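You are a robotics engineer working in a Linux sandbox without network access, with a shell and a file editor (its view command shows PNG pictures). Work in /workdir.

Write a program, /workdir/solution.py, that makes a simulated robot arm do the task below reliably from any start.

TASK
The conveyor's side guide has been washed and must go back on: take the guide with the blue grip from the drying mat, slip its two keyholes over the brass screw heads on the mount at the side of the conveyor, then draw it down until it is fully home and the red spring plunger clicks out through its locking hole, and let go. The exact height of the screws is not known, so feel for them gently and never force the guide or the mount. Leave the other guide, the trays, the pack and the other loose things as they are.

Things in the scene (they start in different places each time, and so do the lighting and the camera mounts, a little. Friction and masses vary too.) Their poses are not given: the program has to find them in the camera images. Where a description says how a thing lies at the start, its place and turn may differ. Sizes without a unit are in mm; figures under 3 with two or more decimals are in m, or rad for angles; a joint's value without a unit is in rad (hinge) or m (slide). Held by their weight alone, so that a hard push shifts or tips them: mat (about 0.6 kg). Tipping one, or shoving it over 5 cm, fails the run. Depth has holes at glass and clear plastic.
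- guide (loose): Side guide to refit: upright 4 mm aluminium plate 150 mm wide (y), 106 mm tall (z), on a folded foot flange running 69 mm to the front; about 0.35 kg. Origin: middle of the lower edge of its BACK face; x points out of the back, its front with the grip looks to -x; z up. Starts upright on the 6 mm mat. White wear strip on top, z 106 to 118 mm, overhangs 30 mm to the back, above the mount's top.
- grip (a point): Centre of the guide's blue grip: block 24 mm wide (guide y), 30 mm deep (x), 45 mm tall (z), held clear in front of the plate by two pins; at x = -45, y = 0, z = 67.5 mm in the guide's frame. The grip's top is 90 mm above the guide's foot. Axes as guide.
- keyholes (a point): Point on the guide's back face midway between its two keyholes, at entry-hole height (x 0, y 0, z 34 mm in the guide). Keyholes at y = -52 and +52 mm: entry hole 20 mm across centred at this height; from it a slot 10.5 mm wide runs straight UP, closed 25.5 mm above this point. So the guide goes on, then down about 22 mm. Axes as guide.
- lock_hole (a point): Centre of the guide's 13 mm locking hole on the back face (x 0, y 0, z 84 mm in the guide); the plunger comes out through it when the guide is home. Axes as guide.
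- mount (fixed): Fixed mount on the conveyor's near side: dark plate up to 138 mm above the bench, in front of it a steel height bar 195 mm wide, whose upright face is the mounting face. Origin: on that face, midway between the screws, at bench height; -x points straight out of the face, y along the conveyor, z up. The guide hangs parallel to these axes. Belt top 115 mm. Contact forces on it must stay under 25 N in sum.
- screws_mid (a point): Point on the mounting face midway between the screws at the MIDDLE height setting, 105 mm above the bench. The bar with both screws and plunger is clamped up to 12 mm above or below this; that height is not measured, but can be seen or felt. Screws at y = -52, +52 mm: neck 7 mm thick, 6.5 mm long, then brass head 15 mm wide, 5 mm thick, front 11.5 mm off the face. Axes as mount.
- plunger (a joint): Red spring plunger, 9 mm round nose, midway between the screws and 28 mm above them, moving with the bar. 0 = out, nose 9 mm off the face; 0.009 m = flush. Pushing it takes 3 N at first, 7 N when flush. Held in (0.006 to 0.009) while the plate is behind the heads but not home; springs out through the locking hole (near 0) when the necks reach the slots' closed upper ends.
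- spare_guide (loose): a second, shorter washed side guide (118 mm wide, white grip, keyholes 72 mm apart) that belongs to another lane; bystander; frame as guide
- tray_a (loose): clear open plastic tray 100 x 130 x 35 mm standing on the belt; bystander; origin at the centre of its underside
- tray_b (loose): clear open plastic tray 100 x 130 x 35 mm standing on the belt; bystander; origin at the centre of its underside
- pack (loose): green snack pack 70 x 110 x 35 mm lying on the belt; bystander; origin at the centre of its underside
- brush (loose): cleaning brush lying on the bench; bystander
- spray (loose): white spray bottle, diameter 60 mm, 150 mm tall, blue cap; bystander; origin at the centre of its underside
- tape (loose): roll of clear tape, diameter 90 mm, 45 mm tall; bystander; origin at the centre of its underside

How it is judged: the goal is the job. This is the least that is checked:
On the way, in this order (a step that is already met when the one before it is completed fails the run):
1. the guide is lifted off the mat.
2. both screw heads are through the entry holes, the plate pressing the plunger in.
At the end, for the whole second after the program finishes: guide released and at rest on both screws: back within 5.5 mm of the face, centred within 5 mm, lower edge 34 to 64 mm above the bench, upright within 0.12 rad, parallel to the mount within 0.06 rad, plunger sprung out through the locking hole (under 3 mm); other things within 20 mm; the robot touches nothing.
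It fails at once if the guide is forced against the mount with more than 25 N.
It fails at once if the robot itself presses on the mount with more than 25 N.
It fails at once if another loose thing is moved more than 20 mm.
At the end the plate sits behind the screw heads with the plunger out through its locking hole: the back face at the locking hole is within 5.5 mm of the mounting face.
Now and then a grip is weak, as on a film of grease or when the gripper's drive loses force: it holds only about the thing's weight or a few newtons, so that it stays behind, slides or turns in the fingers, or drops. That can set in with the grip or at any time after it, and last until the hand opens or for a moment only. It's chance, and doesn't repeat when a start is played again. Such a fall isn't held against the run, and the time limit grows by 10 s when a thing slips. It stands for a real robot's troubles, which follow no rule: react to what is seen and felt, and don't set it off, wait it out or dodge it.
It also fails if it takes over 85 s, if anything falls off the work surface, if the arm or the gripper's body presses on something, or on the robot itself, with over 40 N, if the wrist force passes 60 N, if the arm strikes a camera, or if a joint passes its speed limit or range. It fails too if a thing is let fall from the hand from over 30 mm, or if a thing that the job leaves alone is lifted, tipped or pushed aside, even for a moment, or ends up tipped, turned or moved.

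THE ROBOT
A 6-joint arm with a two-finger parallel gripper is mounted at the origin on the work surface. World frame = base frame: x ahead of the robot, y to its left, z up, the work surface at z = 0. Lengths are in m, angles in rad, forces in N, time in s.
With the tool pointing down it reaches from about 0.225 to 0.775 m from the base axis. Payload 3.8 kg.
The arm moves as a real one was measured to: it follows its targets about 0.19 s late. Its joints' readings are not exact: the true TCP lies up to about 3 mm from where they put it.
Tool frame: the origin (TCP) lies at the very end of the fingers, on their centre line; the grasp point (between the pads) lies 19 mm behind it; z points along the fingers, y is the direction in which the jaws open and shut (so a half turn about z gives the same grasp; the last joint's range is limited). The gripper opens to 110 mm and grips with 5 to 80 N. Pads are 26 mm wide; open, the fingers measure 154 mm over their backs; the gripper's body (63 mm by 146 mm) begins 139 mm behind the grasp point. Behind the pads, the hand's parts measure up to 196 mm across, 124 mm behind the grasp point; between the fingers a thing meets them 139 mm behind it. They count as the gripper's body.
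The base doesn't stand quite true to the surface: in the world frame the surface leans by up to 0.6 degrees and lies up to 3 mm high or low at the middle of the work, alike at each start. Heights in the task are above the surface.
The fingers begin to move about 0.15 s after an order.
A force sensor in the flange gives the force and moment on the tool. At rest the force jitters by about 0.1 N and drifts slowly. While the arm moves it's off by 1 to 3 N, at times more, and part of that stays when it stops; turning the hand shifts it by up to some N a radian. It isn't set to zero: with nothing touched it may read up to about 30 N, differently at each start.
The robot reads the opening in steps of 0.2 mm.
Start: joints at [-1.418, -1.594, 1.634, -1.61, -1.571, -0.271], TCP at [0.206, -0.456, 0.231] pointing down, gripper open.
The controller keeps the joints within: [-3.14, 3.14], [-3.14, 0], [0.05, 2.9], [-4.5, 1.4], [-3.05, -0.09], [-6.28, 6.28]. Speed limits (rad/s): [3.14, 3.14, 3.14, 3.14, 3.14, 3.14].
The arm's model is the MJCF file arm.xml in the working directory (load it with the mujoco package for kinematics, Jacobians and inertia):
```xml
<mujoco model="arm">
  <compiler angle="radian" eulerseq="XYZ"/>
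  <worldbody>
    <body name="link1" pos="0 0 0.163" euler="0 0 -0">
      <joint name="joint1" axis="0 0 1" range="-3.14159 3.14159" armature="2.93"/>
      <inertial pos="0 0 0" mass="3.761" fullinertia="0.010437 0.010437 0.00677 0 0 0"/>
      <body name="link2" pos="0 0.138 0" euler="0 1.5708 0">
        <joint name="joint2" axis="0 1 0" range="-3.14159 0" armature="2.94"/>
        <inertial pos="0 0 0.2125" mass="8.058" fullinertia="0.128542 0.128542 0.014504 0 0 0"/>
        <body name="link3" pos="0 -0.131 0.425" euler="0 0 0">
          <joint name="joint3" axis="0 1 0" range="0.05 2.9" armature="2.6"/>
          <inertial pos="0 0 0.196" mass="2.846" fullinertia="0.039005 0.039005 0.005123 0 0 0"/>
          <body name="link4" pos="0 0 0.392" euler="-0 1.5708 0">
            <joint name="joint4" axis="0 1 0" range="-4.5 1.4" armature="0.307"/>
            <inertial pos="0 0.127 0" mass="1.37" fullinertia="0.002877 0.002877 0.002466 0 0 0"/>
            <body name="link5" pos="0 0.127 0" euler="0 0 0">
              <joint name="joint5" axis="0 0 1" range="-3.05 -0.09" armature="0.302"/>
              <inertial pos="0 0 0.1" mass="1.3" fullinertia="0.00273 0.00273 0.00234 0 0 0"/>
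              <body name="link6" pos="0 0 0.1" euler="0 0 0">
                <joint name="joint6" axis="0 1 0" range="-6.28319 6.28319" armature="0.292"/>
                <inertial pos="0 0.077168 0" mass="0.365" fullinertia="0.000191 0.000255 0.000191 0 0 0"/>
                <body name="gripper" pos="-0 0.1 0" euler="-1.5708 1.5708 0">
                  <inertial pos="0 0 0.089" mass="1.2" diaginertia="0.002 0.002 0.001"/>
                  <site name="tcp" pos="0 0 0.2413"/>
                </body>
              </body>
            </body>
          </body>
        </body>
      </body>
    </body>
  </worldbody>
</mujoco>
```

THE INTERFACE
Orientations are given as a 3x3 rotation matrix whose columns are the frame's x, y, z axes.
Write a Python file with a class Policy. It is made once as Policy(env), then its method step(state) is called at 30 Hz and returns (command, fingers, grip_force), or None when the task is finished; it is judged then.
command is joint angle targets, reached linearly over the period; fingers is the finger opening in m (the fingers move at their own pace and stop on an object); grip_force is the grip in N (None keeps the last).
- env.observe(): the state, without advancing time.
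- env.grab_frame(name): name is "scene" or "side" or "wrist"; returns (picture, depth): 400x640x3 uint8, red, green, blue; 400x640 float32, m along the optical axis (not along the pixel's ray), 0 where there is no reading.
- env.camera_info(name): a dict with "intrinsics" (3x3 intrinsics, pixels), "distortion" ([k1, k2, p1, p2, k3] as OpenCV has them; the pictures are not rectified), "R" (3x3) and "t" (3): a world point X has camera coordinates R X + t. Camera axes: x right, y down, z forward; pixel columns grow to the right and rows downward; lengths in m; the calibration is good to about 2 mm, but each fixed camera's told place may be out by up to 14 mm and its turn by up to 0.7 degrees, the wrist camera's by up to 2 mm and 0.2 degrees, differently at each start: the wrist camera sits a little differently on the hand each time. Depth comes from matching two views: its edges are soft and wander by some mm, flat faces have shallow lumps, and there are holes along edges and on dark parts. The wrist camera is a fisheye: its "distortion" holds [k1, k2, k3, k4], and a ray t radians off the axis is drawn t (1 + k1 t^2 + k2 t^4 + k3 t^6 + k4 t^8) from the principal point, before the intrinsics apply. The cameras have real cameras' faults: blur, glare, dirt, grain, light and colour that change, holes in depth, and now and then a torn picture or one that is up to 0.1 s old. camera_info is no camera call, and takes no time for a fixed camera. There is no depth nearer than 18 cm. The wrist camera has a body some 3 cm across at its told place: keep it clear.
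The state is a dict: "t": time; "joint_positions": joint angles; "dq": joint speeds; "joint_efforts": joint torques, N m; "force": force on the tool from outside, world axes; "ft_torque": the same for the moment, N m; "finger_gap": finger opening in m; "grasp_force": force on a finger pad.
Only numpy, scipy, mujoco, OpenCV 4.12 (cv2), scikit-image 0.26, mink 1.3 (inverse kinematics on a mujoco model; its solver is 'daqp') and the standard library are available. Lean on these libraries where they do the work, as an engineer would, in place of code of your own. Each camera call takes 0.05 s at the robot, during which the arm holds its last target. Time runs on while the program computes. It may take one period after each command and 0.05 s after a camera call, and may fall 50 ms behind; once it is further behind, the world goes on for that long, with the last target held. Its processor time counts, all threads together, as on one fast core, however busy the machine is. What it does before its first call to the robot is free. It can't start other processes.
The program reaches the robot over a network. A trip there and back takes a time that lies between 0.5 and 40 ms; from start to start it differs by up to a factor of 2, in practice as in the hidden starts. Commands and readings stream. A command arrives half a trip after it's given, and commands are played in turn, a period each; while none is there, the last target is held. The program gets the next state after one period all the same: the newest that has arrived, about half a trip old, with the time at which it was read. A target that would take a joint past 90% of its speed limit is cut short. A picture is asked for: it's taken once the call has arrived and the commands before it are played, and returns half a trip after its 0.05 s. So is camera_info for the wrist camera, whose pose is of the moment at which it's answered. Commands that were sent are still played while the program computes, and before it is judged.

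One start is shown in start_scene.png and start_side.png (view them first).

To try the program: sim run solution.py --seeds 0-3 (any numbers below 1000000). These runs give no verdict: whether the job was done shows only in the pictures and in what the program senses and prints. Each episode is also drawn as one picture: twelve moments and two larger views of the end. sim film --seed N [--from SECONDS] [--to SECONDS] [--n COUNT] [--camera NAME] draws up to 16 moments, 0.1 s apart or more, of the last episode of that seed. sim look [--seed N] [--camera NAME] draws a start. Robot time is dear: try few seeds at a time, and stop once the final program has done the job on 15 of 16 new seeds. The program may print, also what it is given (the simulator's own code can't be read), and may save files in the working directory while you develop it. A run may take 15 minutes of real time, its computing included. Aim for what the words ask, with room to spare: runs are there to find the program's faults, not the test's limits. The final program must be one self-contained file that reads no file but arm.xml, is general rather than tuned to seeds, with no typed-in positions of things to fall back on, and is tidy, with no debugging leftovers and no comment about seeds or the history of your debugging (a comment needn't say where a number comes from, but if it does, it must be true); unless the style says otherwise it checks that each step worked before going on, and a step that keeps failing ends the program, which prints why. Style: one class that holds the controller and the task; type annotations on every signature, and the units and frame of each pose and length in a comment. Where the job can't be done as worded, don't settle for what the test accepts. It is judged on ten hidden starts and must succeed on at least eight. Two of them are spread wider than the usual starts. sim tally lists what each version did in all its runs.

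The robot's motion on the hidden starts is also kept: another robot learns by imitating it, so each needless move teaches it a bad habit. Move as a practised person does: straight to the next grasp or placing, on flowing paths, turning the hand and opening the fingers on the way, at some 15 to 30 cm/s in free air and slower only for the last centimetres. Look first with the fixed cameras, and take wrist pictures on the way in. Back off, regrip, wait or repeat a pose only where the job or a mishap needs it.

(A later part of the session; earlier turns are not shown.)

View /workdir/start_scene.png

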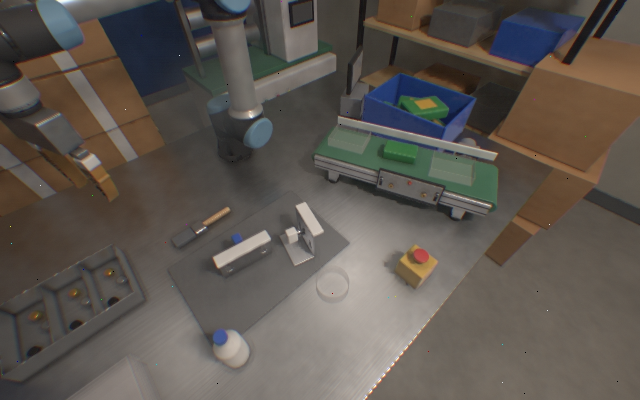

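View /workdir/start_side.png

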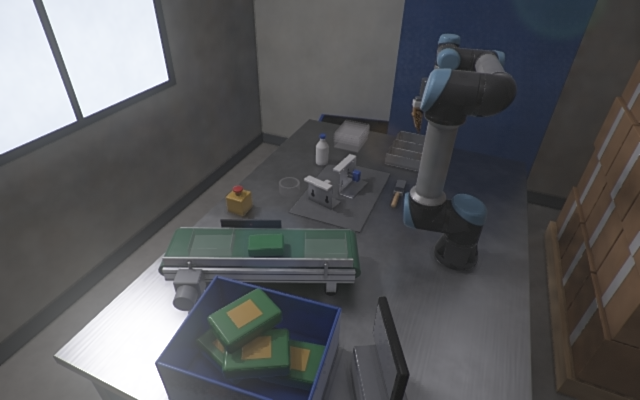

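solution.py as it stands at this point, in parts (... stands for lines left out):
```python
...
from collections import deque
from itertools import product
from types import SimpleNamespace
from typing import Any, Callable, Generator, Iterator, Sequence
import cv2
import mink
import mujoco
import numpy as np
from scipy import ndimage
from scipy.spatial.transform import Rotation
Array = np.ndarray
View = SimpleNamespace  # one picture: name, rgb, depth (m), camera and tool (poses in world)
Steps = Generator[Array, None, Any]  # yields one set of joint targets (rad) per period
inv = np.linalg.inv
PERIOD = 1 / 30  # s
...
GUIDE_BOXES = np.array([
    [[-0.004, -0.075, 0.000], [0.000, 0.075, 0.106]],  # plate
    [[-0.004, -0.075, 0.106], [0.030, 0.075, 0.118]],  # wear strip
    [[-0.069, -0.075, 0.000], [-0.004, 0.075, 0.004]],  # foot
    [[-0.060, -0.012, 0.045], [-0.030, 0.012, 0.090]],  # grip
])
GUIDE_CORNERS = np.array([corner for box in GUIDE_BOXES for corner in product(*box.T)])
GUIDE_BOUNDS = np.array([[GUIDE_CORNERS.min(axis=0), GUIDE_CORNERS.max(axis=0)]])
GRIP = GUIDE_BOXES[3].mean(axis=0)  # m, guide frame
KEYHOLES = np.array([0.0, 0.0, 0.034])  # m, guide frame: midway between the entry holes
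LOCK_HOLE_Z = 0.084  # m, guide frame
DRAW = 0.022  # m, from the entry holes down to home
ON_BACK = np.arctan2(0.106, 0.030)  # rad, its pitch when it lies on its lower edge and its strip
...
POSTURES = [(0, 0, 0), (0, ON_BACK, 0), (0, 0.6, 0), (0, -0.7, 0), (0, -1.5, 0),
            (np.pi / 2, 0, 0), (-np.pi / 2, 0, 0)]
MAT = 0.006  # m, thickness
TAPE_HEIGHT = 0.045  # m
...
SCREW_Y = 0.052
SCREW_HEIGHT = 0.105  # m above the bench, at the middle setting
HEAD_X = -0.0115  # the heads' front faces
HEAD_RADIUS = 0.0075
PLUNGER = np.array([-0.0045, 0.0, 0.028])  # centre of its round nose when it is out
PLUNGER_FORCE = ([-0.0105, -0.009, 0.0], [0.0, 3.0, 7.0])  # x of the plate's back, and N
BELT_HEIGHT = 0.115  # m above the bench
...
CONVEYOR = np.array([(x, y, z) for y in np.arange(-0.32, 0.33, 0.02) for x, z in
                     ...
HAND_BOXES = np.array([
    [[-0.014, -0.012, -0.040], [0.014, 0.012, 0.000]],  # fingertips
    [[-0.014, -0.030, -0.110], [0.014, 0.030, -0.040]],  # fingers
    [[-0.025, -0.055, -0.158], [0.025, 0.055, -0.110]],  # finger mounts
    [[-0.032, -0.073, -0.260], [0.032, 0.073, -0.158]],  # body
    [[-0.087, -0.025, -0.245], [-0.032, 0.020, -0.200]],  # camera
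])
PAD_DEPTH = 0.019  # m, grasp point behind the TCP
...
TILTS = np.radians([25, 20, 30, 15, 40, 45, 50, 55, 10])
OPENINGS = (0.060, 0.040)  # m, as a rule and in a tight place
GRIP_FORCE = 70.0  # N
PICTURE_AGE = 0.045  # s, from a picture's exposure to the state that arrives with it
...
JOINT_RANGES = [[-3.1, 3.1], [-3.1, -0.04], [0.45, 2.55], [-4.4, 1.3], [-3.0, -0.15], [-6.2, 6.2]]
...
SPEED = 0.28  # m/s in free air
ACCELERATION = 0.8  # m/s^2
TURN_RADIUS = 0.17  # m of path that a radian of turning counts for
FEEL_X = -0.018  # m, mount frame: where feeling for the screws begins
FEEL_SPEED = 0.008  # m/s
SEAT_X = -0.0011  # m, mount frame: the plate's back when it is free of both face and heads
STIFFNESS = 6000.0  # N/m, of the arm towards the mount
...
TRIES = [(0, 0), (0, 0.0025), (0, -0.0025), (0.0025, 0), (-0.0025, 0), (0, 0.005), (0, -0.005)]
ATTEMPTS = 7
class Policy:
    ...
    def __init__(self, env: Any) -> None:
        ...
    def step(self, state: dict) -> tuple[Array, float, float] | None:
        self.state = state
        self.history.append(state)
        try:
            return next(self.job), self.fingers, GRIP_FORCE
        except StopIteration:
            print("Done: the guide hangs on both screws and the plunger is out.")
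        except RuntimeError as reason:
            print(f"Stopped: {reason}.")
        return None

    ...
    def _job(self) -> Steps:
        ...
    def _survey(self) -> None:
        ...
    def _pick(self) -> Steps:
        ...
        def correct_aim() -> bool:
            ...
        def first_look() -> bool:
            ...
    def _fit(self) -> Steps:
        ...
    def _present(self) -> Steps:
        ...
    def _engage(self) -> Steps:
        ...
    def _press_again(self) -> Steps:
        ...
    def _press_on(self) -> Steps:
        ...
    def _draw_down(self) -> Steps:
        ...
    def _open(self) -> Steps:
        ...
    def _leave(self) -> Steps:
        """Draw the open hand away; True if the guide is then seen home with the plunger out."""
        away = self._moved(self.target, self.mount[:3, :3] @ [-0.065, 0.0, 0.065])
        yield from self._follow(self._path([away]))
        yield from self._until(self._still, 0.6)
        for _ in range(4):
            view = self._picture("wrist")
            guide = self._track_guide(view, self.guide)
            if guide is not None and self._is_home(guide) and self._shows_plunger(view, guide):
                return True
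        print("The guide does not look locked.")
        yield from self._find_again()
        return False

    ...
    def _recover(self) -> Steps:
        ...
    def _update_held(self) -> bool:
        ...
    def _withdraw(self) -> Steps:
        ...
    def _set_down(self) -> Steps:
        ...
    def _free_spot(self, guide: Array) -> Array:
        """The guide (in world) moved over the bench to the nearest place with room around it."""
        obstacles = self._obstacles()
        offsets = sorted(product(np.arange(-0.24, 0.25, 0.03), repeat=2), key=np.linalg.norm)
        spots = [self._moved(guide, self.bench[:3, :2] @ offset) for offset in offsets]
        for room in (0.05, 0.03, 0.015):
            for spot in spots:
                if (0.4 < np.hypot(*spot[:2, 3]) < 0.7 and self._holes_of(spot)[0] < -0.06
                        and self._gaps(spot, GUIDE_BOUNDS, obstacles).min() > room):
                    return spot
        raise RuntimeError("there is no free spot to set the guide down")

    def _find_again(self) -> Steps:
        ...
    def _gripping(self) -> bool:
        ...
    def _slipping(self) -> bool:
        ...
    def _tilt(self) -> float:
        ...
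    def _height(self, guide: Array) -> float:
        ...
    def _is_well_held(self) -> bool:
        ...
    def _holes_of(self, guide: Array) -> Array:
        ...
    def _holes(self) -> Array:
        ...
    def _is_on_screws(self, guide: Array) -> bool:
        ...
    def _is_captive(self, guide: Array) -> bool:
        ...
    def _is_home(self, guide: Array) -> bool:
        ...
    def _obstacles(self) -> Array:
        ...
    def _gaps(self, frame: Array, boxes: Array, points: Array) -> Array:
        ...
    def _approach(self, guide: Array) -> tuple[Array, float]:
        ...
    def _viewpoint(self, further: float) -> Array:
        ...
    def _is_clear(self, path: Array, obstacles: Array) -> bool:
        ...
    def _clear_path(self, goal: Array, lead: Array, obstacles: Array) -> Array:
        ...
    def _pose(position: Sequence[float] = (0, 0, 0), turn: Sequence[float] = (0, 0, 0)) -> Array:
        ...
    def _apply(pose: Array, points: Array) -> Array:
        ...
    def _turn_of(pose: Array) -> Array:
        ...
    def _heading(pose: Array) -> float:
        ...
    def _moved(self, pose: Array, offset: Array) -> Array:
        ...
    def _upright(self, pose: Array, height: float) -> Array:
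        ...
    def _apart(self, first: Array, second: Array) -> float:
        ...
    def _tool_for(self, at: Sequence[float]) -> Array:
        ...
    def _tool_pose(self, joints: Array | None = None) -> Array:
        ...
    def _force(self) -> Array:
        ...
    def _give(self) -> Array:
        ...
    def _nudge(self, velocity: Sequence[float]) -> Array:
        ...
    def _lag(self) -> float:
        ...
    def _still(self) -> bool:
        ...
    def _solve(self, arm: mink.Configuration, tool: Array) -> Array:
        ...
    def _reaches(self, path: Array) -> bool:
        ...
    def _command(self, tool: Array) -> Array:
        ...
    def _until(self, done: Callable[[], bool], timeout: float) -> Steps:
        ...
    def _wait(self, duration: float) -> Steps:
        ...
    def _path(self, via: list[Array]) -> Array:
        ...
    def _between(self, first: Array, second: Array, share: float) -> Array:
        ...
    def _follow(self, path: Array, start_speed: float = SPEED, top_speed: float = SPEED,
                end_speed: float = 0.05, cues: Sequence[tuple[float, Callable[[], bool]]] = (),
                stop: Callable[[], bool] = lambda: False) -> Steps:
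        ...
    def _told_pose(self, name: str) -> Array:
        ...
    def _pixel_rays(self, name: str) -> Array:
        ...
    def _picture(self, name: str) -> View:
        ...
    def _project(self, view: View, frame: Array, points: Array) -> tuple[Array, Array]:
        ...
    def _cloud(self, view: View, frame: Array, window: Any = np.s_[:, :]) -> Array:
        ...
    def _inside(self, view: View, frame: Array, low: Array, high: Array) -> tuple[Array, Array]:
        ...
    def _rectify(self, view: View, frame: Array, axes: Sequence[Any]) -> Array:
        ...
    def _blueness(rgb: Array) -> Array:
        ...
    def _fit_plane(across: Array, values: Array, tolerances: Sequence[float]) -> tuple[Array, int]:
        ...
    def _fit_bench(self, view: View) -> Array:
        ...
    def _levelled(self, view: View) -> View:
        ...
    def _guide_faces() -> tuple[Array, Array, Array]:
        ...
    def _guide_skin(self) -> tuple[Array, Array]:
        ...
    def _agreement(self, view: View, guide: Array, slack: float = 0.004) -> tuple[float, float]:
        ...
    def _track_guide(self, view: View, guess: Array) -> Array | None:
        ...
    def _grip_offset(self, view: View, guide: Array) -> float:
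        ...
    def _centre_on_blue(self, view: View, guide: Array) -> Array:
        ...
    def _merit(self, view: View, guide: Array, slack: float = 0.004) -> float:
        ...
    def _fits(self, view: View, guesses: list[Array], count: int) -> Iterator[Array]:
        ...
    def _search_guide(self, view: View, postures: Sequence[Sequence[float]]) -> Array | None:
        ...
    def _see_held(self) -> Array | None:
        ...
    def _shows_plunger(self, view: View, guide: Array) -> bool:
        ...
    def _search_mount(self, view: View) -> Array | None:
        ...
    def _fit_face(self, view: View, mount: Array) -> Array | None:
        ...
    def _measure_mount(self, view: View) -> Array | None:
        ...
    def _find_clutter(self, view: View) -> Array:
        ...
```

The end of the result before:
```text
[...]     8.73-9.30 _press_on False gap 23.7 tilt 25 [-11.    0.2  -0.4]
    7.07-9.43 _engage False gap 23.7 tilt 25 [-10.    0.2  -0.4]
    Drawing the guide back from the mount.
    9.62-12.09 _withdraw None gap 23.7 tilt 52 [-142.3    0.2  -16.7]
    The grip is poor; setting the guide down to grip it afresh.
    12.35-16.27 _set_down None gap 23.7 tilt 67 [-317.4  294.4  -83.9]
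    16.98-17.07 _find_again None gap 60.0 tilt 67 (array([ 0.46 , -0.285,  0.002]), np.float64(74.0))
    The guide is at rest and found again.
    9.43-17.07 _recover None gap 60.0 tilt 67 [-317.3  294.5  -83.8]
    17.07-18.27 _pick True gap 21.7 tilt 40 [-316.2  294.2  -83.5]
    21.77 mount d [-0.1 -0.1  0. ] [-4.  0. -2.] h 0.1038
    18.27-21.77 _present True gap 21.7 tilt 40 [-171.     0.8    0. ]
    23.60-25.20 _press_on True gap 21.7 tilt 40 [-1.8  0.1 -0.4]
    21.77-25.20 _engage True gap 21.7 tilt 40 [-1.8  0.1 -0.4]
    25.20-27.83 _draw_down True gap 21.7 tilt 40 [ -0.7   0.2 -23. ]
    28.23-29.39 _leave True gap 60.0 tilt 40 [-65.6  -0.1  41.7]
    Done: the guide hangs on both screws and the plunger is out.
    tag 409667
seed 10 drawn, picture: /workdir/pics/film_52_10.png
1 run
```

```bash
cd /workdir; python - <<'E'
s=open('solution.py').read()
def rep(a,b):
    global s
    assert s.count(a)==1,a; s=s.replace(a,b)
rep("for room in (0.05, 0.03, 0.015):","for room in (0.022, 0.01):")
rep('''                if (0.4 < np.hypot(*spot[:2, 3]) < 0.7 and self._holes_of(spot)[0] < -0.06
                        and self._gaps(spot, GUIDE_BOUNDS, obstacles).min() > room):''','''                in_reach = 0.4 < np.hypot(*spot[:2, 3]) < 0.72 and self._holes_of(spot)[0] < -0.06
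                if in_reach and self._gaps(spot, GUIDE_BOUNDS, obstacles).min() > room:''')
rep('''            print("Done: the guide hangs on both screws and the plunger is out.")
''','''            x, y, _ = 1000 * self._apply(inv(self.mount) @ self.guide, np.array([0, 0, LOCK_HOLE_Z]))
            print(f"Done: plunger out; locking hole {-x:.1f} mm off the face and {y:.1f} mm off centre, "
                  f"lower edge {1000 * (inv(self.bench) @ self.guide)[2, 3]:.0f} mm above the bench.")
''')
rep('''self._shows_plunger(view, guide):
''','''self._shows_plunger(view, guide):
                self.guide = guide
''')
open('solution.py','w').write(s)
E
sed -n 1,480p solution.py; awk 'length>110{print FILENAME":"NR": "length}' solution.py
```

```bash
cd /workdir; sed -n 480,800p solution.py
```

```text
"""Refit the conveyor's side guide: pick it off the mat and hang it on the mount's two screws.

Lengths are in m, angles in rad, forces in N and times in s. A pose is a 4x4 matrix; "A in B"
takes A's coordinates to B's. Frames:
  world  the robot's base frame
  bench  the world frame, tilted and raised so that z = 0 is the work surface
  tool   origin at the TCP, z along the fingers, y across the jaws
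  guide  origin at the middle of the back face's lower edge, x out of the back, z up
  mount  origin on the mounting face midway between the screws, at their height, x into it, z up
"""
from collections import deque
from itertools import product
from types import SimpleNamespace
from typing import Any, Callable, Generator, Iterator, Sequence

import cv2
import mink
import mujoco
import numpy as np
from scipy import ndimage
from scipy.spatial.transform import Rotation

Array = np.ndarray
View = SimpleNamespace  # one picture: name, rgb, depth (m), camera and tool (poses in world)
Steps = Generator[Array, None, Any]  # yields one set of joint targets (rad) per period
inv = np.linalg.inv

PERIOD = 1 / 30  # s

# The guide's parts as (low corner, high corner), m in the guide frame.
GUIDE_BOXES = np.array([
    [[-0.004, -0.075, 0.000], [0.000, 0.075, 0.106]],  # plate
    [[-0.004, -0.075, 0.106], [0.030, 0.075, 0.118]],  # wear strip
    [[-0.069, -0.075, 0.000], [-0.004, 0.075, 0.004]],  # foot
    [[-0.060, -0.012, 0.045], [-0.030, 0.012, 0.090]],  # grip
])
GUIDE_CORNERS = np.array([corner for box in GUIDE_BOXES for corner in product(*box.T)])
GUIDE_BOUNDS = np.array([[GUIDE_CORNERS.min(axis=0), GUIDE_CORNERS.max(axis=0)]])
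GRIP = GUIDE_BOXES[3].mean(axis=0)  # m, guide frame
KEYHOLES = np.array([0.0, 0.0, 0.034])  # m, guide frame: midway between the entry holes
LOCK_HOLE_Z = 0.084  # m, guide frame
DRAW = 0.022  # m, from the entry holes down to home
ON_BACK = np.arctan2(0.106, 0.030)  # rad, its pitch when it lies on its lower edge and its strip
# How it may come to lie or lean after a fall: rotation vectors (rad) from upright.
POSTURES = [(0, 0, 0), (0, ON_BACK, 0), (0, 0.6, 0), (0, -0.7, 0), (0, -1.5, 0),
            (np.pi / 2, 0, 0), (-np.pi / 2, 0, 0)]
MAT = 0.006  # m, thickness
TAPE_HEIGHT = 0.045  # m

# The mount; m in the mount frame unless noted.
SCREW_Y = 0.052
SCREW_HEIGHT = 0.105  # m above the bench, at the middle setting
HEAD_X = -0.0115  # the heads' front faces
HEAD_RADIUS = 0.0075
PLUNGER = np.array([-0.0045, 0.0, 0.028])  # centre of its round nose when it is out
PLUNGER_FORCE = ([-0.0105, -0.009, 0.0], [0.0, 3.0, 7.0])  # x of the plate's back, and N
BELT_HEIGHT = 0.115  # m above the bench
# Points on the conveyor's near side and over its load, whose clear trays give no depth.
CONVEYOR = np.array([(x, y, z) for y in np.arange(-0.32, 0.33, 0.02) for x, z in
                     [(-0.005, z) for z in np.arange(-0.08, 0.05, 0.02)]
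                     + [(x, 0.05) for x in np.arange(0.01, 0.2, 0.03)]])

# The hand's parts as (low corner, high corner), m in the tool frame, with the fingers shut.
HAND_BOXES = np.array([
    [[-0.014, -0.012, -0.040], [0.014, 0.012, 0.000]],  # fingertips
    [[-0.014, -0.030, -0.110], [0.014, 0.030, -0.040]],  # fingers
    [[-0.025, -0.055, -0.158], [0.025, 0.055, -0.110]],  # finger mounts
    [[-0.032, -0.073, -0.260], [0.032, 0.073, -0.158]],  # body
    [[-0.087, -0.025, -0.245], [-0.032, 0.020, -0.200]],  # camera
])
PAD_DEPTH = 0.019  # m, grasp point behind the TCP
# Lean of the fingers towards the plate (rad), best first: at the first, the wrist camera sees
# both the held guide's front and, over its top, the screws.
TILTS = np.radians([25, 20, 30, 15, 40, 45, 50, 55, 10])
OPENINGS = (0.060, 0.040)  # m, as a rule and in a tight place
GRIP_FORCE = 70.0  # N
PICTURE_AGE = 0.045  # s, from a picture's exposure to the state that arrives with it
# rad; inside the controller's ranges, with the elbow kept from straightening and from folding up.
JOINT_RANGES = [[-3.1, 3.1], [-3.1, -0.04], [0.45, 2.55], [-4.4, 1.3], [-3.0, -0.15], [-6.2, 6.2]]

# Motion.
SPEED = 0.28  # m/s in free air
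ACCELERATION = 0.8  # m/s^2
TURN_RADIUS = 0.17  # m of path that a radian of turning counts for
FEEL_X = -0.018  # m, mount frame: where feeling for the screws begins
FEEL_SPEED = 0.008  # m/s
SEAT_X = -0.0011  # m, mount frame: the plate's back when it is free of both face and heads
STIFFNESS = 6000.0  # N/m, of the arm towards the mount
# Where to try the entry holes (y, z in m, mount frame) if the heads stop the plate.
TRIES = [(0, 0), (0, 0.0025), (0, -0.0025), (0.0025, 0), (-0.0025, 0), (0, 0.005), (0, -0.005)]
ATTEMPTS = 7


class Policy:
    """Finds the guide and the mount, and runs the job as a generator of joint targets."""

    def __init__(self, env: Any) -> None:
        self.env = env
        model = mujoco.MjModel.from_xml_path("arm.xml")
        model.jnt_range[:] = JOINT_RANGES
        self.arm = mink.Configuration(model)  # as commanded
        self.probe = mink.Configuration(model)  # for trying things out
        # At the edge of its reach the hand keeps to its path and leans instead.
        self.reach = mink.FrameTask("tcp", "site", position_cost=1.0, orientation_cost=0.05)
        self.limits = [mink.ConfigurationLimit(model)]
        self.faces = self._guide_faces()
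        self.skin, self.skin_normals = self._guide_skin()

        self.state = env.observe()
        self.history = deque([self.state], maxlen=30)
        self.arm.update(self.state["joint_positions"])
        self.target = self._tool_pose()  # commanded tool in world
        self.fingers = self.state["finger_gap"]  # m, commanded opening
        self.lenses = {name: env.camera_info(name) for name in ("scene", "side", "wrist")}
        self.rays = {name: self._pixel_rays(name) for name in self.lenses}
        self.eye = inv(self.target) @ self._told_pose("wrist")  # wrist camera in tool

        self.bench = np.eye(4)  # bench in world
        self.guide = np.eye(4)  # guide in world, where it last lay
        self.held = np.eye(4)  # guide in tool, while it is gripped
        self.grip_gap = 0.0  # m, the finger gap that goes with `held`
        self.shifted = False  # whether the guide has slipped since the fingers last closed
        self.mount = np.eye(4)  # mount in world
        self.sighted = False  # whether the wrist camera has measured the mount
        self.clutter = np.empty((0, 3))  # m, world: points on things to carry the guide past
        self.scene_error = np.zeros(3)  # m, world: to be added to what the scene camera shows
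        self.shift = np.eye(4)  # world-frame correction that the running move blends in
        self.aim = np.zeros(3)  # m, mount frame: the entry holes' commanded midpoint
        self.tare = np.zeros(3)  # N, world: the force reading with nothing touched
        self.job = self._job()

    def step(self, state: dict) -> tuple[Array, float, float] | None:
        self.state = state
        self.history.append(state)
        try:
            return next(self.job), self.fingers, GRIP_FORCE
        except StopIteration:
            x, y, _ = 1000 * self._apply(inv(self.mount) @ self.guide, np.array([0, 0, LOCK_HOLE_Z]))
            print(f"Done: plunger out; locking hole {-x:.1f} mm off the face and {y:.1f} mm off centre, "
                  f"lower edge {1000 * (inv(self.bench) @ self.guide)[2, 3]:.0f} mm above the bench.")
        except RuntimeError as reason:
            print(f"Stopped: {reason}.")
        return None

    # ------------------------------------------------------------------ the task

    def _job(self) -> Steps:
        self._survey()
        for _ in range(ATTEMPTS):
            if (self._gripping() or (yield from self._pick())) and (yield from self._fit()):
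                yield from self._open()
            else:
                yield from self._recover()
            if not self._gripping() and self._is_home(self.guide) and (yield from self._leave()):
                return
        raise RuntimeError(f"the guide is still not home after {ATTEMPTS} attempts")

    def _survey(self) -> None:
        """Place the bench, the guide, the mount and the clutter before moving."""
        for _ in range(6):
            self.bench = self._fit_bench(self._picture("wrist"))
            view = self._levelled(self._picture("scene"))
            mount = self._search_mount(view)
            guide = self._search_guide(view, POSTURES[:1])
            if guide is None:
                guide = self._search_guide(self._levelled(self._picture("side")), POSTURES[:1])
            if guide is not None and mount is not None:
                break
        else:
            raise RuntimeError("the fixed cameras do not show both the guide and the mount")
        self.guide = self._upright(guide @ self._pose(GRIP), MAT + GRIP[2]) @ self._pose(-GRIP)
        self.mount = mount
        self.clutter = self._find_clutter(view)

    def _pick(self) -> Steps:
        """Go to the grip, correcting the aim on the way, and close on it; True if it is held."""
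        planned = self.guide
        path, self.fingers = self._approach(planned)

        def correct_aim() -> bool:
            view = self._picture("wrist")
            seen = self._track_guide(view, self._centre_on_blue(view, self.guide))
            if seen is not None:
                # A picture from the moving hand is trusted only for place and heading on the bench.
                old, new = planned @ self._pose(GRIP), seen @ self._pose(GRIP)
                self.shift = (self._pose([*new[:2, 3], 0], [0, 0, self._heading(new) - self._heading(old)])
                              @ self._pose([*-old[:2, 3], 0]))
                self.guide = self.shift @ planned
            return seen is not None

        def first_look() -> bool:
            correct_aim()
            return True

        from_afar = np.linalg.norm(path[:, :3, 3] - path[-1, :3, 3], axis=1).max() > 0.1
        cues = [(0.15, first_look), (0.07, correct_aim)] if from_afar else []
        if not (yield from self._follow(path, end_speed=0.03, cues=cues)):
            print("The guide is not where it was seen.")
            return False
        if not self.scene_error.any():
            # The scene camera's error, found at the first pick, is much the same all over the bench.
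            self.scene_error = self.guide[:3, 3] - planned[:3, 3]
            self.mount = self._moved(self.mount, self.scene_error)
            self.clutter = self.clutter + self.scene_error
        yield from self._until(lambda: self._lag() < 0.006, 0.5)
        self.fingers = 0.0
        yield from self._until(lambda: self.history[-2]["grasp_force"] > 0.9 * GRIP_FORCE, 1.0)
        self.held = inv(self._tool_pose()) @ self.guide
        self.grip_gap, self.shifted = self.state["finger_gap"], False
        return self._gripping() and not self._slipping()

    def _fit(self) -> Steps:
        """Take the held guide from where it is to home on the screws; True if it got there."""
        if self._is_on_screws(self._tool_pose() @ self.held):
            engaged = yield from self._press_again()
        else:
            engaged = (yield from self._present()) and (yield from self._engage())
        if not (engaged and (yield from self._draw_down())):
            return False
        guide = self._see_held()
        if guide is None or not self._is_home(guide):
            return False
        self.guide = guide
        return True

    def _present(self) -> Steps:
        """Carry the guide before the mount and measure both in one picture; False if it slipped.

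        Seeing the screws and the held guide together makes the camera's own error cancel.
        """
        for further in (0.0, 0.025, 0.05):
            path = self._clear_path(self._viewpoint(further), -0.03 * self.mount[:3, 0], self._obstacles())
            if not (yield from self._follow(path, start_speed=0.03, end_speed=0.025, stop=self._slipping)):
                return False
            yield from self._until(self._still, 0.6)
            for _ in range(2):
                view = self._picture("wrist")
                guide = self._track_guide(view, view.tool @ self.held)
                in_place = guide is not None and self._apart(guide, view.tool @ self.held) < 0.012
                mount = self._measure_mount(view) if in_place else None
                if mount is not None:
                    self.held, self.mount, self.sighted = inv(view.tool) @ guide, mount, True
                    return True
            if not in_place:
                return False
        raise RuntimeError("the wrist camera does not show the two screws")

    def _engage(self) -> Steps:
        """Slip the entry holes over the heads, feeling around if they catch; True if they went on."""
        for y, z in TRIES:
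            self.aim = np.array([FEEL_X, y, z])
            path = self._path([self._tool_for(self.aim)])
            if not self._is_clear(path, self.clutter):
                path = self._clear_path(path[-1], np.zeros(3), self.clutter)
            if not (yield from self._follow(path, end_speed=0.012, stop=self._slipping)):
                return False
            while self.aim[0] < FEEL_X + 0.004:
                yield self._nudge([FEEL_SPEED, 0, 0])
            self.tare = np.mean([state["force"] for state in list(self.history)[-6:]], axis=0)
            if (yield from self._press_on()):
                self.mount = self.mount @ self._pose([0, y, z])
                self.aim -= [0, y, z]
                return True
            yield self._nudge([0, 0, 0])
            guide = self._see_held()
            if guide is None or self._apart(guide, self._tool_pose() @ self.held) > 0.002:
                return False
            print("The heads stop the plate; feeling beside that place.")
        raise RuntimeError("the entry holes do not go over the screw heads")

    def _press_again(self) -> Steps:
        """Square up a guide that was gripped on the screws and press it in; True if it is in."""
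        if not self._update_held():
            return False
        x, _, z = self._holes()
        captive = self._is_captive(self._tool_pose() @ self.held)
        self.aim = np.array([min(x, SEAT_X), 0.0, z if captive else 0.0])
        squared = yield from self._follow(self._path([self._tool_for(self.aim)]), top_speed=FEEL_SPEED,
                                          stop=lambda: np.linalg.norm(self._force()) > 14.0)
        return squared and (captive or (yield from self._press_on()))

    def _press_on(self) -> Steps:
        """Ease the plate over the heads and in against the plunger; True if it got behind them."""
        deadline = self.state["t"] + 3.0
        while self.state["t"] < deadline and not self._slipping():
            x, push = self._holes()[0], -self._force()[0]
            if push > np.interp(x, *PLUNGER_FORCE) + 3.5 or np.abs(self._force()[1:]).max() > 9.0:
                at_face = x > -0.0025
                self.aim[0] = x if at_face else x - 0.001
                return at_face
            if x > SEAT_X - 0.0007:
                return push > 4.0
            speed = FEEL_SPEED if x < HEAD_X + 0.002 else 0.014
            speed = np.clip(6.0 * (SEAT_X + push / STIFFNESS - self.aim[0]), 0.0, speed)
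            yield self._nudge([speed, *self._give()[1:]])
        return False

    def _draw_down(self) -> Steps:
        """Slide the slots down the necks until their ends bear; True if the plunger clicked out."""
        while self.aim[2] > -DRAW - 0.005 and not self._slipping():
            force, (x, _, z) = self._force(), self._holes()
            clicked = z < -DRAW + 0.005 and -force[0] < 3.5
            if force[2] > (3.0 if clicked else 8.0) or np.linalg.norm(force) > 16.0:
                self.aim[2] = z
                yield self._nudge([0, 0, 0])
                return clicked
            speed = np.interp(-self.aim[2], [0.003, 0.008, 0.015, DRAW - 0.002, DRAW],
                              [0.007, 0.016, 0.016, 0.007, 0.0035])
            inward = np.clip(1.5 * (SEAT_X - x), -0.002, 0.002) if -force[0] < 9.0 else -0.002
            yield self._nudge([inward, self._give()[1], -speed])
        return False

    def _open(self) -> Steps:
        self.fingers = OPENINGS[0]
        if not (yield from self._until(lambda: self.state["finger_gap"] > OPENINGS[1], 1.5)):
            raise RuntimeError("the fingers do not open")

    def _leave(self) -> Steps:
        """Draw the open hand away; True if the guide is then seen home with the plunger out."""
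        away = self._moved(self.target, self.mount[:3, :3] @ [-0.065, 0.0, 0.065])
        yield from self._follow(self._path([away]))
        yield from self._until(self._still, 0.6)
        for _ in range(4):
            view = self._picture("wrist")
            guide = self._track_guide(view, self.guide)
            if guide is not None and self._is_home(guide) and self._shows_plunger(view, guide):
                self.guide = guide
                return True
        print("The guide does not look locked.")
        yield from self._find_again()
        return False

    # ------------------------------------------------------------------ mishaps

    def _recover(self) -> Steps:
        """Sort out a mishap: ends with the guide firmly held, or let go and found at rest."""
        yield from self._until(self._still, 0.6)
        self._update_held()
        if self._gripping() and not self._is_captive(self._tool_pose() @ self.held):
            at_mount = self._holes()[0] > -0.04
            if at_mount:
                print("Drawing the guide back from the mount.")
                yield from self._withdraw()
            before = self.held
            yield from self._wait(0.15)
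            steady = self._update_held() and self._apart(self.held, before) < 0.0015
            if steady and not at_mount and not self.shifted and self._is_well_held():
                print("The guide shifted in the fingers but holds; going on.")
                self.shifted = True
                return
            if self._gripping():
                print("The grip is poor; setting the guide down to grip it afresh.")
                yield from self._set_down()
        if self.fingers == 0.0:
            self.guide = self._tool_pose() @ self.held
        yield from self._open()
        yield from self._wait(0.4)
        yield from self._find_again()
        print("The guide is at rest and found again.")

    def _update_held(self) -> bool:
        """Measure how the guide now sits in the fingers; False if it is not seen in them."""
        guide = self._see_held()
        if guide is not None:
            self.held, self.grip_gap = inv(self._tool_pose()) @ guide, self.state["finger_gap"]
        return guide is not None

    def _withdraw(self) -> Steps:
        """Take the held guide back off the screws, without forcing it."""
        tare = self.state["force"]
        rise = np.clip(-self._holes()[2], 0.0, 0.003)
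        for offset, speed in (([-0.014, 0.0, rise], 0.012), ([-0.1, 0.0, 0.0], SPEED)):
            path = self._path([self._moved(self.target, self.mount[:3, :3] @ offset)])
            free = yield from self._follow(path, top_speed=speed, stop=lambda: not self._gripping()
                                           or np.linalg.norm(self.state["force"] - tare) > 16.0)
            if not free:
                yield self._command(self._tool_pose())
                break
        yield from self._until(self._still, 0.6)

    def _set_down(self) -> Steps:
        """Stand the held guide on a free spot, or lay it on its back if it has swung too far."""
        guide = self._tool_pose() @ self.held
        pitch = 0.0 if self._tilt() < 1.05 else ON_BACK
        here = self._upright(guide, MAT) @ self._pose(turn=[0, pitch, 0])
        if self._height(guide) < MAT + 0.012:
            path = self._path([self._moved(here, [0, 0, 0.002]) @ inv(self.held)])
        else:
            goal = self._moved(self._free_spot(here), [0, 0, 0.006]) @ inv(self.held)
            path = self._clear_path(goal, np.array([0, 0, 0.03]), self._obstacles())
        if not (yield from self._follow(path, end_speed=0.012, stop=lambda: not self._gripping())):
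            return
        yield from self._until(self._still, 0.4)
        tare = self.state["force"][2]
        path = self._path([self._moved(self.target, [0, 0, -MAT - 0.009])])
        yield from self._follow(path, top_speed=FEEL_SPEED,
                                stop=lambda: self.state["force"][2] - tare > 4.0 or not self._gripping())
        yield self._command(self._tool_pose())

    def _free_spot(self, guide: Array) -> Array:
        """The guide (in world) moved over the bench to the nearest place with room around it."""
        obstacles = self._obstacles()
        offsets = sorted(product(np.arange(-0.24, 0.25, 0.03), repeat=2), key=np.linalg.norm)
        spots = [self._moved(guide, self.bench[:3, :2] @ offset) for offset in offsets]
        for room in (0.022, 0.01):
            for spot in spots:
                in_reach = 0.4 < np.hypot(*spot[:2, 3]) < 0.72 and self._holes_of(spot)[0] < -0.06
                if in_reach and self._gaps(spot, GUIDE_BOUNDS, obstacles).min() > room:
                    return spot
        raise RuntimeError("there is no free spot to set the guide down")

    def _find_again(self) -> Steps:
        """Find the loose guide, raising the open hand if it is in the cameras' way."""
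        for _ in range(4):
            view = self._picture("wrist")
            guide = self._track_guide(view, self.guide)
            if guide is None or self._merit(view, guide) < 0.65:
                guide = self._search_guide(view, POSTURES)
            if guide is None:
                guide = self._search_guide(self._levelled(self._picture("scene")), POSTURES)
            if guide is not None:
                self.guide = guide
                return
            # Up first; then back, to uncover what the gripper's body hides from the wrist camera.
            rise, back = 0.22 - self.target[2, 3], self.target[:3, 0] * [0.08, 0.08, 0.0]
            yield from self._follow(self._path([self._moved(self.target, [0, 0, rise] if rise > 0.03 else back)]))
            yield from self._until(self._still, 0.6)
        raise RuntimeError("the guide cannot be found again")

    # ------------------------------------------------------------------ where the guide is

    def _gripping(self) -> bool:
        return self.fingers == 0.0 and 0.006 < self.state["finger_gap"] < 0.032 and self.state["grasp_force"] > 0.2

    def _slipping(self) -> bool:
        """The soft pads close further or lose their force when the grip moves between them."""
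        return (abs(self.state["finger_gap"] - self.grip_gap) > 0.0005
                or self.state["grasp_force"] < 0.5 * GRIP_FORCE)

    def _tilt(self) -> float:
        """The fingers' lean (rad) towards the held guide's plate."""
        return float(np.arctan2(self.held[2, 0], -self.held[2, 2]))

    def _height(self, guide: Array) -> float:
        """Of the guide's (in world) lowest corner above the bench, m."""
        return float(self._apply(inv(self.bench) @ guide, GUIDE_CORNERS)[:, 2].min())

    def _is_well_held(self) -> bool:
        """Whether the guide hangs free, with the pads still on its grip at a workable lean."""
        x, _, z = self._apply(inv(self.held), np.array([0, 0, -PAD_DEPTH])) - GRIP
        return (abs(x) < 0.012 and abs(z) < 0.016 and 0.2 < self._tilt() < 1.0 and not self._slipping()
                and self._height(self._tool_pose() @ self.held) > MAT + 0.004)

    def _holes_of(self, guide: Array) -> Array:
        """The entry holes' midpoint (m, mount frame) for this guide in world."""
        return self._apply(inv(self.mount) @ guide, KEYHOLES)

    def _holes(self) -> Array:
        """The held guide's entry holes' midpoint (m, mount frame), by the joints' readings."""
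        return self._holes_of(self._tool_pose() @ self.held)

    def _is_on_screws(self, guide: Array) -> bool:
        x, y, z = self._holes_of(guide)
        square = np.linalg.norm(self._turn_of(inv(self.mount) @ guide)) < 0.3
        return self.sighted and square and x > HEAD_X and abs(y) < 0.008 and -DRAW - 0.005 < z < 0.008

    def _is_captive(self, guide: Array) -> bool:
        """Whether the guide (in world) is so far down behind the heads that it cannot come off."""
        x, _, z = self._holes_of(guide)
        return self._is_on_screws(guide) and x > -0.004 and z < -0.005

    def _is_home(self, guide: Array) -> bool:
        return self._is_captive(guide) and self._holes_of(guide)[2] < -DRAW + 0.002

    # ------------------------------------------------------------------ planning

    def _obstacles(self) -> Array:
        """Points (m, world) on the clutter and the conveyor."""
        return np.r_[self.clutter, self._apply(self.mount, CONVEYOR)]

solution.py:426: 114
solution.py:433: 115
solution.py:550: 112
```

```text

    def _gaps(self, frame: Array, boxes: Array, points: Array) -> Array:
        """Each point's (m, world) distance to the nearest of the boxes in `frame` (a pose in world)."""
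        local = self._apply(inv(frame), points)[:, None]
        return np.linalg.norm(local - np.clip(local, boxes[:, 0], boxes[:, 1]), axis=2).min(axis=1)

    def _approach(self, guide: Array) -> tuple[Array, float]:
        """A path (tool in world) and finger opening (m) for the best grasp of the guide (in world)."""
        obstacles = self.clutter if self._is_on_screws(guide) else self._obstacles()
        options = []
        for tilt in TILTS:
            goal = guide @ self._pose(GRIP, [0, np.pi - tilt, 0]) @ self._pose([0, 0, PAD_DEPTH])
            if -goal[2, 2] < np.cos(0.63):
                continue
            via = [goal]
            if self._apart(goal, self.target) > 0.05:
                via.insert(0, self._moved(goal, np.array([0, 0, 0.085]) - 0.055 * goal[:3, 2]))
                rise = via[0][2, 3] - self.target[2, 3]
                if rise > 0.02:
                    via.insert(0, self._moved(self.target, [0, 0, rise]))
            path = self._path(via)
            if not self._reaches(path):
                continue
            for opening in OPENINGS:
                hand = HAND_BOXES.copy()
                hand[:3, :, 1] += [-opening / 2, opening / 2]
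                room = min(self._gaps(tool, hand, obstacles).min(initial=1.0) for tool in path[:-150:-15])
                if room > 0.012:
                    return path, opening
                options.append((room, path, opening))
        room, path, opening = max(options, key=lambda option: option[0], default=(0.0, None, 0.0))
        if room < 0.003:
            raise RuntimeError("the guide lies so that the fingers cannot get to its grip")
        return path, opening

    def _viewpoint(self, further: float) -> Array:
        """Tool in world, clear of clutter and `further` m beyond where the screws show over the guide."""
        x, _, z = (inv(self.held) @ self.eye)[:3, 3] - GUIDE_BOXES[1, 1]
        slope = max(-x / z, 0.45)  # of the line of sight over the wear strip: run per unit of drop
        best_z = 0.0 if slope < 0.8 else -0.035
        places = product((0.0, 0.02, -0.02, 0.04, -0.04, 0.07, -0.07), (0.0, -0.02, -0.035, 0.04, 0.08))
        for y, z in sorted(places, key=lambda place: abs(place[0]) + 1.5 * abs(place[1] - best_z)):
            tool = self._tool_for([-0.055 - further - slope * (0.11 + z), y, z])
            if self._gaps(tool @ self.held, GUIDE_BOUNDS, self.clutter).min(initial=1.0) > 0.022:
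                return tool
        raise RuntimeError("there is no room for the guide in front of the mount")

    def _is_clear(self, path: Array, obstacles: Array) -> bool:
        """Whether the held guide keeps clear of the points (m, world) along a path (tool in world)."""
        # The overall box allows for the unseen sides of things; the parts, for what is already in it.
        for boxes, room in ((GUIDE_BOUNDS, 0.024), (GUIDE_BOXES, 0.008)):
            ends = [self._gaps(tool @ self.held, boxes, obstacles) for tool in (path[0], path[-1])]
            margin = np.minimum(room, 0.7 * np.minimum(*ends))
            for tool in path[::10]:
                near = np.abs(obstacles - tool[:3, 3]).max(axis=1) < 0.16
                if (self._gaps(tool @ self.held, boxes, obstacles[near]) < margin[near]).any():
                    return False
        return True

    def _clear_path(self, goal: Array, lead: Array, obstacles: Array) -> Array:
        """The lowest arch to `goal` (tool in world) on which the held guide misses the obstacles.

        Where it can, it comes in by the point `lead` (m, world axes) from the goal. A guide that
        lies under something is first drawn out sideways.
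        """
        start = self.target
        lift = max(0.065 - self._height(start @ self.held), 0.0)
        sideways = [self._moved(start, [reach * np.cos(angle), reach * np.sin(angle), 0.012])
                    for reach in (0.03, 0.06) for angle in np.arange(8) * np.pi / 4]
        for out in [start, *sideways]:
            if lift > 0.03 and not self._is_clear(self._path([out, self._moved(out, [0, 0, 0.16])]), obstacles):
                continue
            for rise in lift + np.arange(0.0, 0.17, 0.02):
                top = self._moved(out, [0, 0, rise])
                over = self._moved(goal, [0, 0, max(top[2, 3] - goal[2, 3], 0.0)])
                for middle in (self._moved(goal, lead), self._between(top, over, 0.5), over):
                    path = self._path([out, top, middle, goal])
                    if self._is_clear(path, obstacles):
                        return path
        raise RuntimeError("there is no clear way for the guide")

    # ------------------------------------------------------------------ poses

    @staticmethod
    def _pose(position: Sequence[float] = (0, 0, 0), turn: Sequence[float] = (0, 0, 0)) -> Array:
        """The pose with this position (m) and rotation vector (rad)."""
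        pose = np.eye(4)
        pose[:3, :3] = Rotation.from_rotvec(turn).as_matrix()
        pose[:3, 3] = position
        return pose

    @staticmethod
    def _apply(pose: Array, points: Array) -> Array:
        """Points (m) of the pose's own frame, in its parent frame."""
        return points @ pose[:3, :3].T + pose[:3, 3]

    @staticmethod
    def _turn_of(pose: Array) -> Array:
        """The pose's rotation vector (rad)."""
        return Rotation.from_matrix(pose[:3, :3]).as_rotvec()

    @staticmethod
    def _heading(pose: Array) -> float:
        """The angle (rad) of the pose's y axis about its parent's z."""
        return float(np.arctan2(-pose[0, 1], pose[1, 1]))

    def _moved(self, pose: Array, offset: Array) -> Array:
        """The pose, shifted by an offset (m) in its parent frame."""
        return self._pose(offset) @ pose

    def _upright(self, pose: Array, height: float) -> Array:
        """A pose in world, set square to the bench at this height (m) above it."""
        local = inv(self.bench) @ pose
        return self.bench @ self._pose([*local[:2, 3], height], [0, 0, self._heading(local)])

    def _apart(self, first: Array, second: Array) -> float:
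        """How much two poses differ, m: their shift, plus their turn as seen 0.06 m out."""
        change = inv(first) @ second
        return float(np.linalg.norm(change[:3, 3]) + 0.06 * np.linalg.norm(self._turn_of(change)))

    def _tool_for(self, at: Sequence[float]) -> Array:
        """Tool in world that puts the held guide's entry holes at `at` (m, mount frame)."""
        return self.mount @ self._pose(at - KEYHOLES) @ inv(self.held)

    # ------------------------------------------------------------------ the arm

    def _tool_pose(self, joints: Array | None = None) -> Array:
        """Tool in world for these joint angles (rad), by default the measured ones."""
        self.probe.update(self.state["joint_positions"] if joints is None else joints)
        return self.probe.get_transform_frame_to_world("tcp", "site").as_matrix()

    def _force(self) -> Array:
        """The contact force (N) on the guide in mount axes, averaged over two readings."""
        reading = (self.history[-1]["force"] + self.history[-2]["force"]) / 2
        return (reading - self.tare) @ self.mount[:3, :3]

    def _give(self) -> Array:
        """The velocity (m/s, mount axes) with which to yield to the contact force."""
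        force = self._force()
        return 0.0008 * (force - np.clip(force, -2.0, 2.0))

    def _nudge(self, velocity: Sequence[float]) -> Array:
        """Joint targets (rad) after one period at this velocity (m/s, mount axes)."""
        self.aim = self.aim + np.multiply(velocity, PERIOD)
        return self._command(self._tool_for(self.aim))

    def _lag(self) -> float:
        """How far (m) the tool is behind its target."""
        return self._apart(self._tool_pose(), self.target)

    def _still(self) -> bool:
        return self._lag() < 0.0012 or (self._lag() < 0.03 and np.abs(self.state["dq"]).max() < 0.01)

    def _solve(self, arm: mink.Configuration, tool: Array) -> Array:
        """Move the model to the tool in world; returns the shift (m) and turn (rad) still missing."""
        self.reach.set_target(mink.SE3.from_matrix(tool))
        for _ in range(3):
            change = mink.solve_ik(arm, [self.reach], 1.0, "daqp", 1e-7, limits=self.limits)
            arm.integrate_inplace(change, 1.0)
        return np.linalg.norm(self.reach.compute_error(arm).reshape(2, 3), axis=1)

    def _reaches(self, path: Array) -> bool:
        """Whether the arm can follow the path (tool in world) and take up its last pose exactly."""
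        self.probe.update(self.arm.q)
        misses = [self._solve(self.probe, tool) for tool in [*path[::40], path[-1], path[-1]]]
        return np.max(misses, axis=0)[0] < 0.005 and misses[-1][1] < 0.005

    def _command(self, tool: Array) -> Array:
        """Joint targets (rad) for the tool in world."""
        if self._solve(self.arm, tool)[0] > 0.008:
            raise RuntimeError("the hand's next pose is out of reach")
        self.target = tool
        return self.arm.q.copy()

    def _until(self, done: Callable[[], bool], timeout: float) -> Steps:
        """Hold the pose until `done`, for at most `timeout` s; returns whether it came true."""
        deadline = self.state["t"] + timeout
        while not done():
            if self.state["t"] > deadline:
                return False
            yield self.arm.q.copy()
        return True

    def _wait(self, duration: float) -> Steps:
        """Hold the pose for `duration` s."""
        yield from self._until(lambda: False, duration)

    def _path(self, via: list[Array]) -> Array:
        """Closely spaced tool poses in world, from the present target along `via`.

        Corners are rounded. Turning is split into a swing about the vertical, taken the way
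        that turns the last joint least within its range, and the remaining tilt.
        """
        corners, turned = [np.r_[self.target[:3, 3], 0.0, 0.0, 0.0, 0.0]], 0.0
        last_joint = self.arm.q[5]
        for last, pose in zip([self.target, *via], via):
            base = np.arctan2(pose[1, 3], pose[0, 3]) - np.arctan2(last[1, 3], last[0, 3])
            wrist = self._heading(pose) - self._heading(last) - base
            wrist = (wrist + np.pi) % (2 * np.pi) - np.pi
            if abs(last_joint - wrist) > 5.7 and abs(wrist) > 0.3:
                wrist -= 2 * np.pi * np.sign(wrist)
            last_joint -= wrist
            turned += base + wrist
            tilt = self._turn_of(self._pose(turn=[0, 0, -turned]) @ pose @ inv(self.target))
            corners.append(np.r_[pose[:3, 3], TURN_RADIUS * turned, TURN_RADIUS * tilt])
        along = np.r_[0, np.cumsum(np.linalg.norm(np.diff(corners, axis=0), axis=1) + 1e-9)]
        marks = np.linspace(0, along[-1], max(int(along[-1] / 0.001), 20))
        line = np.column_stack([np.interp(marks, along, column) for column in np.transpose(corners)])
        pad = len(line)
        line = np.pad(line, ((pad, pad), (0, 0)), "reflect", reflect_type="odd")
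        line = ndimage.gaussian_filter1d(line, min(0.03 / marks[1], pad / 4), axis=0)[pad:-pad]
        swing = Rotation.from_rotvec(np.outer(line[:, 3], [0, 0, 1]) / TURN_RADIUS)
        turn = swing * Rotation.from_rotvec(line[:, 4:] / TURN_RADIUS)
        poses = np.tile(np.eye(4), (len(line), 1, 1))
        poses[:, :3, :3] = turn.as_matrix() @ self.target[:3, :3]
        poses[:, :3, 3] = line[:, :3]
        return poses

    def _between(self, first: Array, second: Array, share: float) -> Array:
        """The pose `share` of the way from one pose to another of the same parent frame."""
        pose = first @ self._pose(turn=share * self._turn_of(inv(first) @ second))
        pose[:3, 3] = first[:3, 3] + share * (second[:3, 3] - first[:3, 3])
        return pose

    def _follow(self, path: Array, start_speed: float = SPEED, top_speed: float = SPEED,
                end_speed: float = 0.05, cues: Sequence[tuple[float, Callable[[], bool]]] = (),
                stop: Callable[[], bool] = lambda: False) -> Steps:
        """Run along `path` (tool in world) at these speeds (m/s); True if its end was reached.

        A cue is called when that much path (m) is left, and may set `self.shift`. The move is
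        given up if a cue fails several times running, or as soon as `stop` is true.
        """
        turns = Rotation.from_matrix(path[:, :3, :3])
        moves = np.c_[np.diff(path[:, :3, 3], axis=0),
                      TURN_RADIUS * (turns[1:] * turns[:-1].inv()).as_rotvec()]
        lengths = np.linalg.norm(moves, axis=1) + 1e-9
        along = np.r_[0, np.cumsum(lengths)]
        bend = np.linalg.norm(np.gradient(moves / lengths[:, None], axis=0), axis=1) / lengths
        limit = np.minimum(top_speed, np.sqrt(1.5 * ACCELERATION / (np.r_[bend, 0] + 1e-6)))
        limit = np.minimum(limit, np.minimum(start_speed + 4 * along, end_speed + 4 * (along[-1] - along)))
        limit[0] = 0.0
        gain = 2 * ACCELERATION * along
        squared = np.minimum.accumulate(limit ** 2 - gain) + gain
        squared = np.minimum.accumulate((squared + gain)[::-1])[::-1] - gain
        speed = np.sqrt(np.maximum(squared, 1e-8))
        times = np.r_[0, np.cumsum(2 * lengths / (speed[1:] + speed[:-1]))]
        ticks = np.linspace(0, times[-1], int(np.ceil(times[-1] / PERIOD)) + 1)[1:]

        cues = list(cues)
        self.shift = shift = eased = np.eye(4)
        for index in np.interp(ticks, times, np.arange(len(path))):
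            k = min(int(index), len(path) - 2)
            eased = self._between(eased, self.shift, 0.3)
            shift = self._between(shift, eased, 0.3)
            yield self._command(shift @ self._between(path[k], path[k + 1], index - k))
            if stop():
                return False
            if cues and along[-1] - along[k] < cues[0][0]:
                cue = cues.pop(0)[1]
                if not any(cue() for _ in range(4)):
                    return False
        return True

    # ------------------------------------------------------------------ the cameras

    def _told_pose(self, name: str) -> Array:
        """Camera in world, as its calibration gave it at the start."""
        pose = np.eye(4)
        pose[:3, :3], pose[:3, 3] = self.lenses[name]["R"], self.lenses[name]["t"]
        return inv(pose)

    def _pixel_rays(self, name: str) -> Array:
        """Each pixel's point at 1 m depth, in the camera frame."""
        lens = self.lenses[name]
        pixels = np.dstack(np.meshgrid(np.arange(640.0), np.arange(400.0))).reshape(-1, 1, 2)
        undistort = cv2.fisheye.undistortPoints if name == "wrist" else cv2.undistortPoints
        flat = undistort(pixels, lens["intrinsics"], lens["distortion"]).reshape(400, 640, 2)
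        return np.dstack([flat.clip(-50, 50), np.ones((400, 640))])

    def _picture(self, name: str) -> View:
        rgb, depth = self.env.grab_frame(name)
        self.state = self.env.observe()
        self.history.append(self.state)
        times = [state["t"] for state in self.history]
        joints = np.transpose([state["joint_positions"] for state in self.history])
        tool = self._tool_pose(np.array([np.interp(times[-1] - PICTURE_AGE, times, q) for q in joints]))
        camera = tool @ self.eye if name == "wrist" else self._told_pose(name)
        return View(name=name, rgb=rgb, depth=depth, camera=camera, tool=tool)

    def _project(self, view: View, frame: Array, points: Array) -> tuple[Array, Array]:
        """Pixels and depths (m) of points (m) given in `frame` (a pose in world)."""
        lens = self.lenses[view.name]
        local = self._apply(inv(view.camera) @ frame, points.reshape(-1, 3))
        local[:, 2] = np.maximum(local[:, 2], 1e-3)
        project = cv2.fisheye.projectPoints if view.name == "wrist" else cv2.projectPoints
        pixels = project(local[:, None], np.zeros(3), np.zeros(3), lens["intrinsics"], lens["distortion"])
        return pixels[0].reshape(-1, 2), local[:, 2]

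    def _cloud(self, view: View, frame: Array, window: Any = np.s_[:, :]) -> Array:
        """The picture's points (m) in `frame` (a pose in world); NaN where there is no depth."""
        depth = np.where(view.depth[window] > 0, view.depth[window], np.nan)
        return self._apply(inv(frame) @ view.camera, self.rays[view.name][window] * depth[..., None])

    def _inside(self, view: View, frame: Array, low: Array, high: Array) -> tuple[Array, Array]:
        """Points (m) and colours within a box, all in `frame` (a pose in world)."""
        lattice = np.array(list(product(*np.linspace(low, high, 3).T)))
        pixels = self._project(view, frame, lattice)[0].clip(0, [640, 400]).astype(int)
        (left, top), (right, bottom) = pixels.min(axis=0), pixels.max(axis=0)
        window = np.s_[top:bottom + 1, left:right + 1]
        points = self._cloud(view, frame, window)
        keep = ((points > low) & (points < high)).all(axis=-1)
        return points[keep], view.rgb[window][keep]

    def _rectify(self, view: View, frame: Array, axes: Sequence[Any]) -> Array:
        """The picture resampled on a flat grid in `frame` (a pose in world).

        `axes` holds the grid's x, y and z values (m), one of them a single number.
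        """
        sparse = [np.linspace(np.min(a), np.max(a), min(np.size(a), 21)) for a in axes]
        grid = np.stack(np.meshgrid(*sparse, indexing="ij"), axis=-1).squeeze()
        pixels = self._project(view, frame, grid)[0].reshape(21, 21, 2)
```

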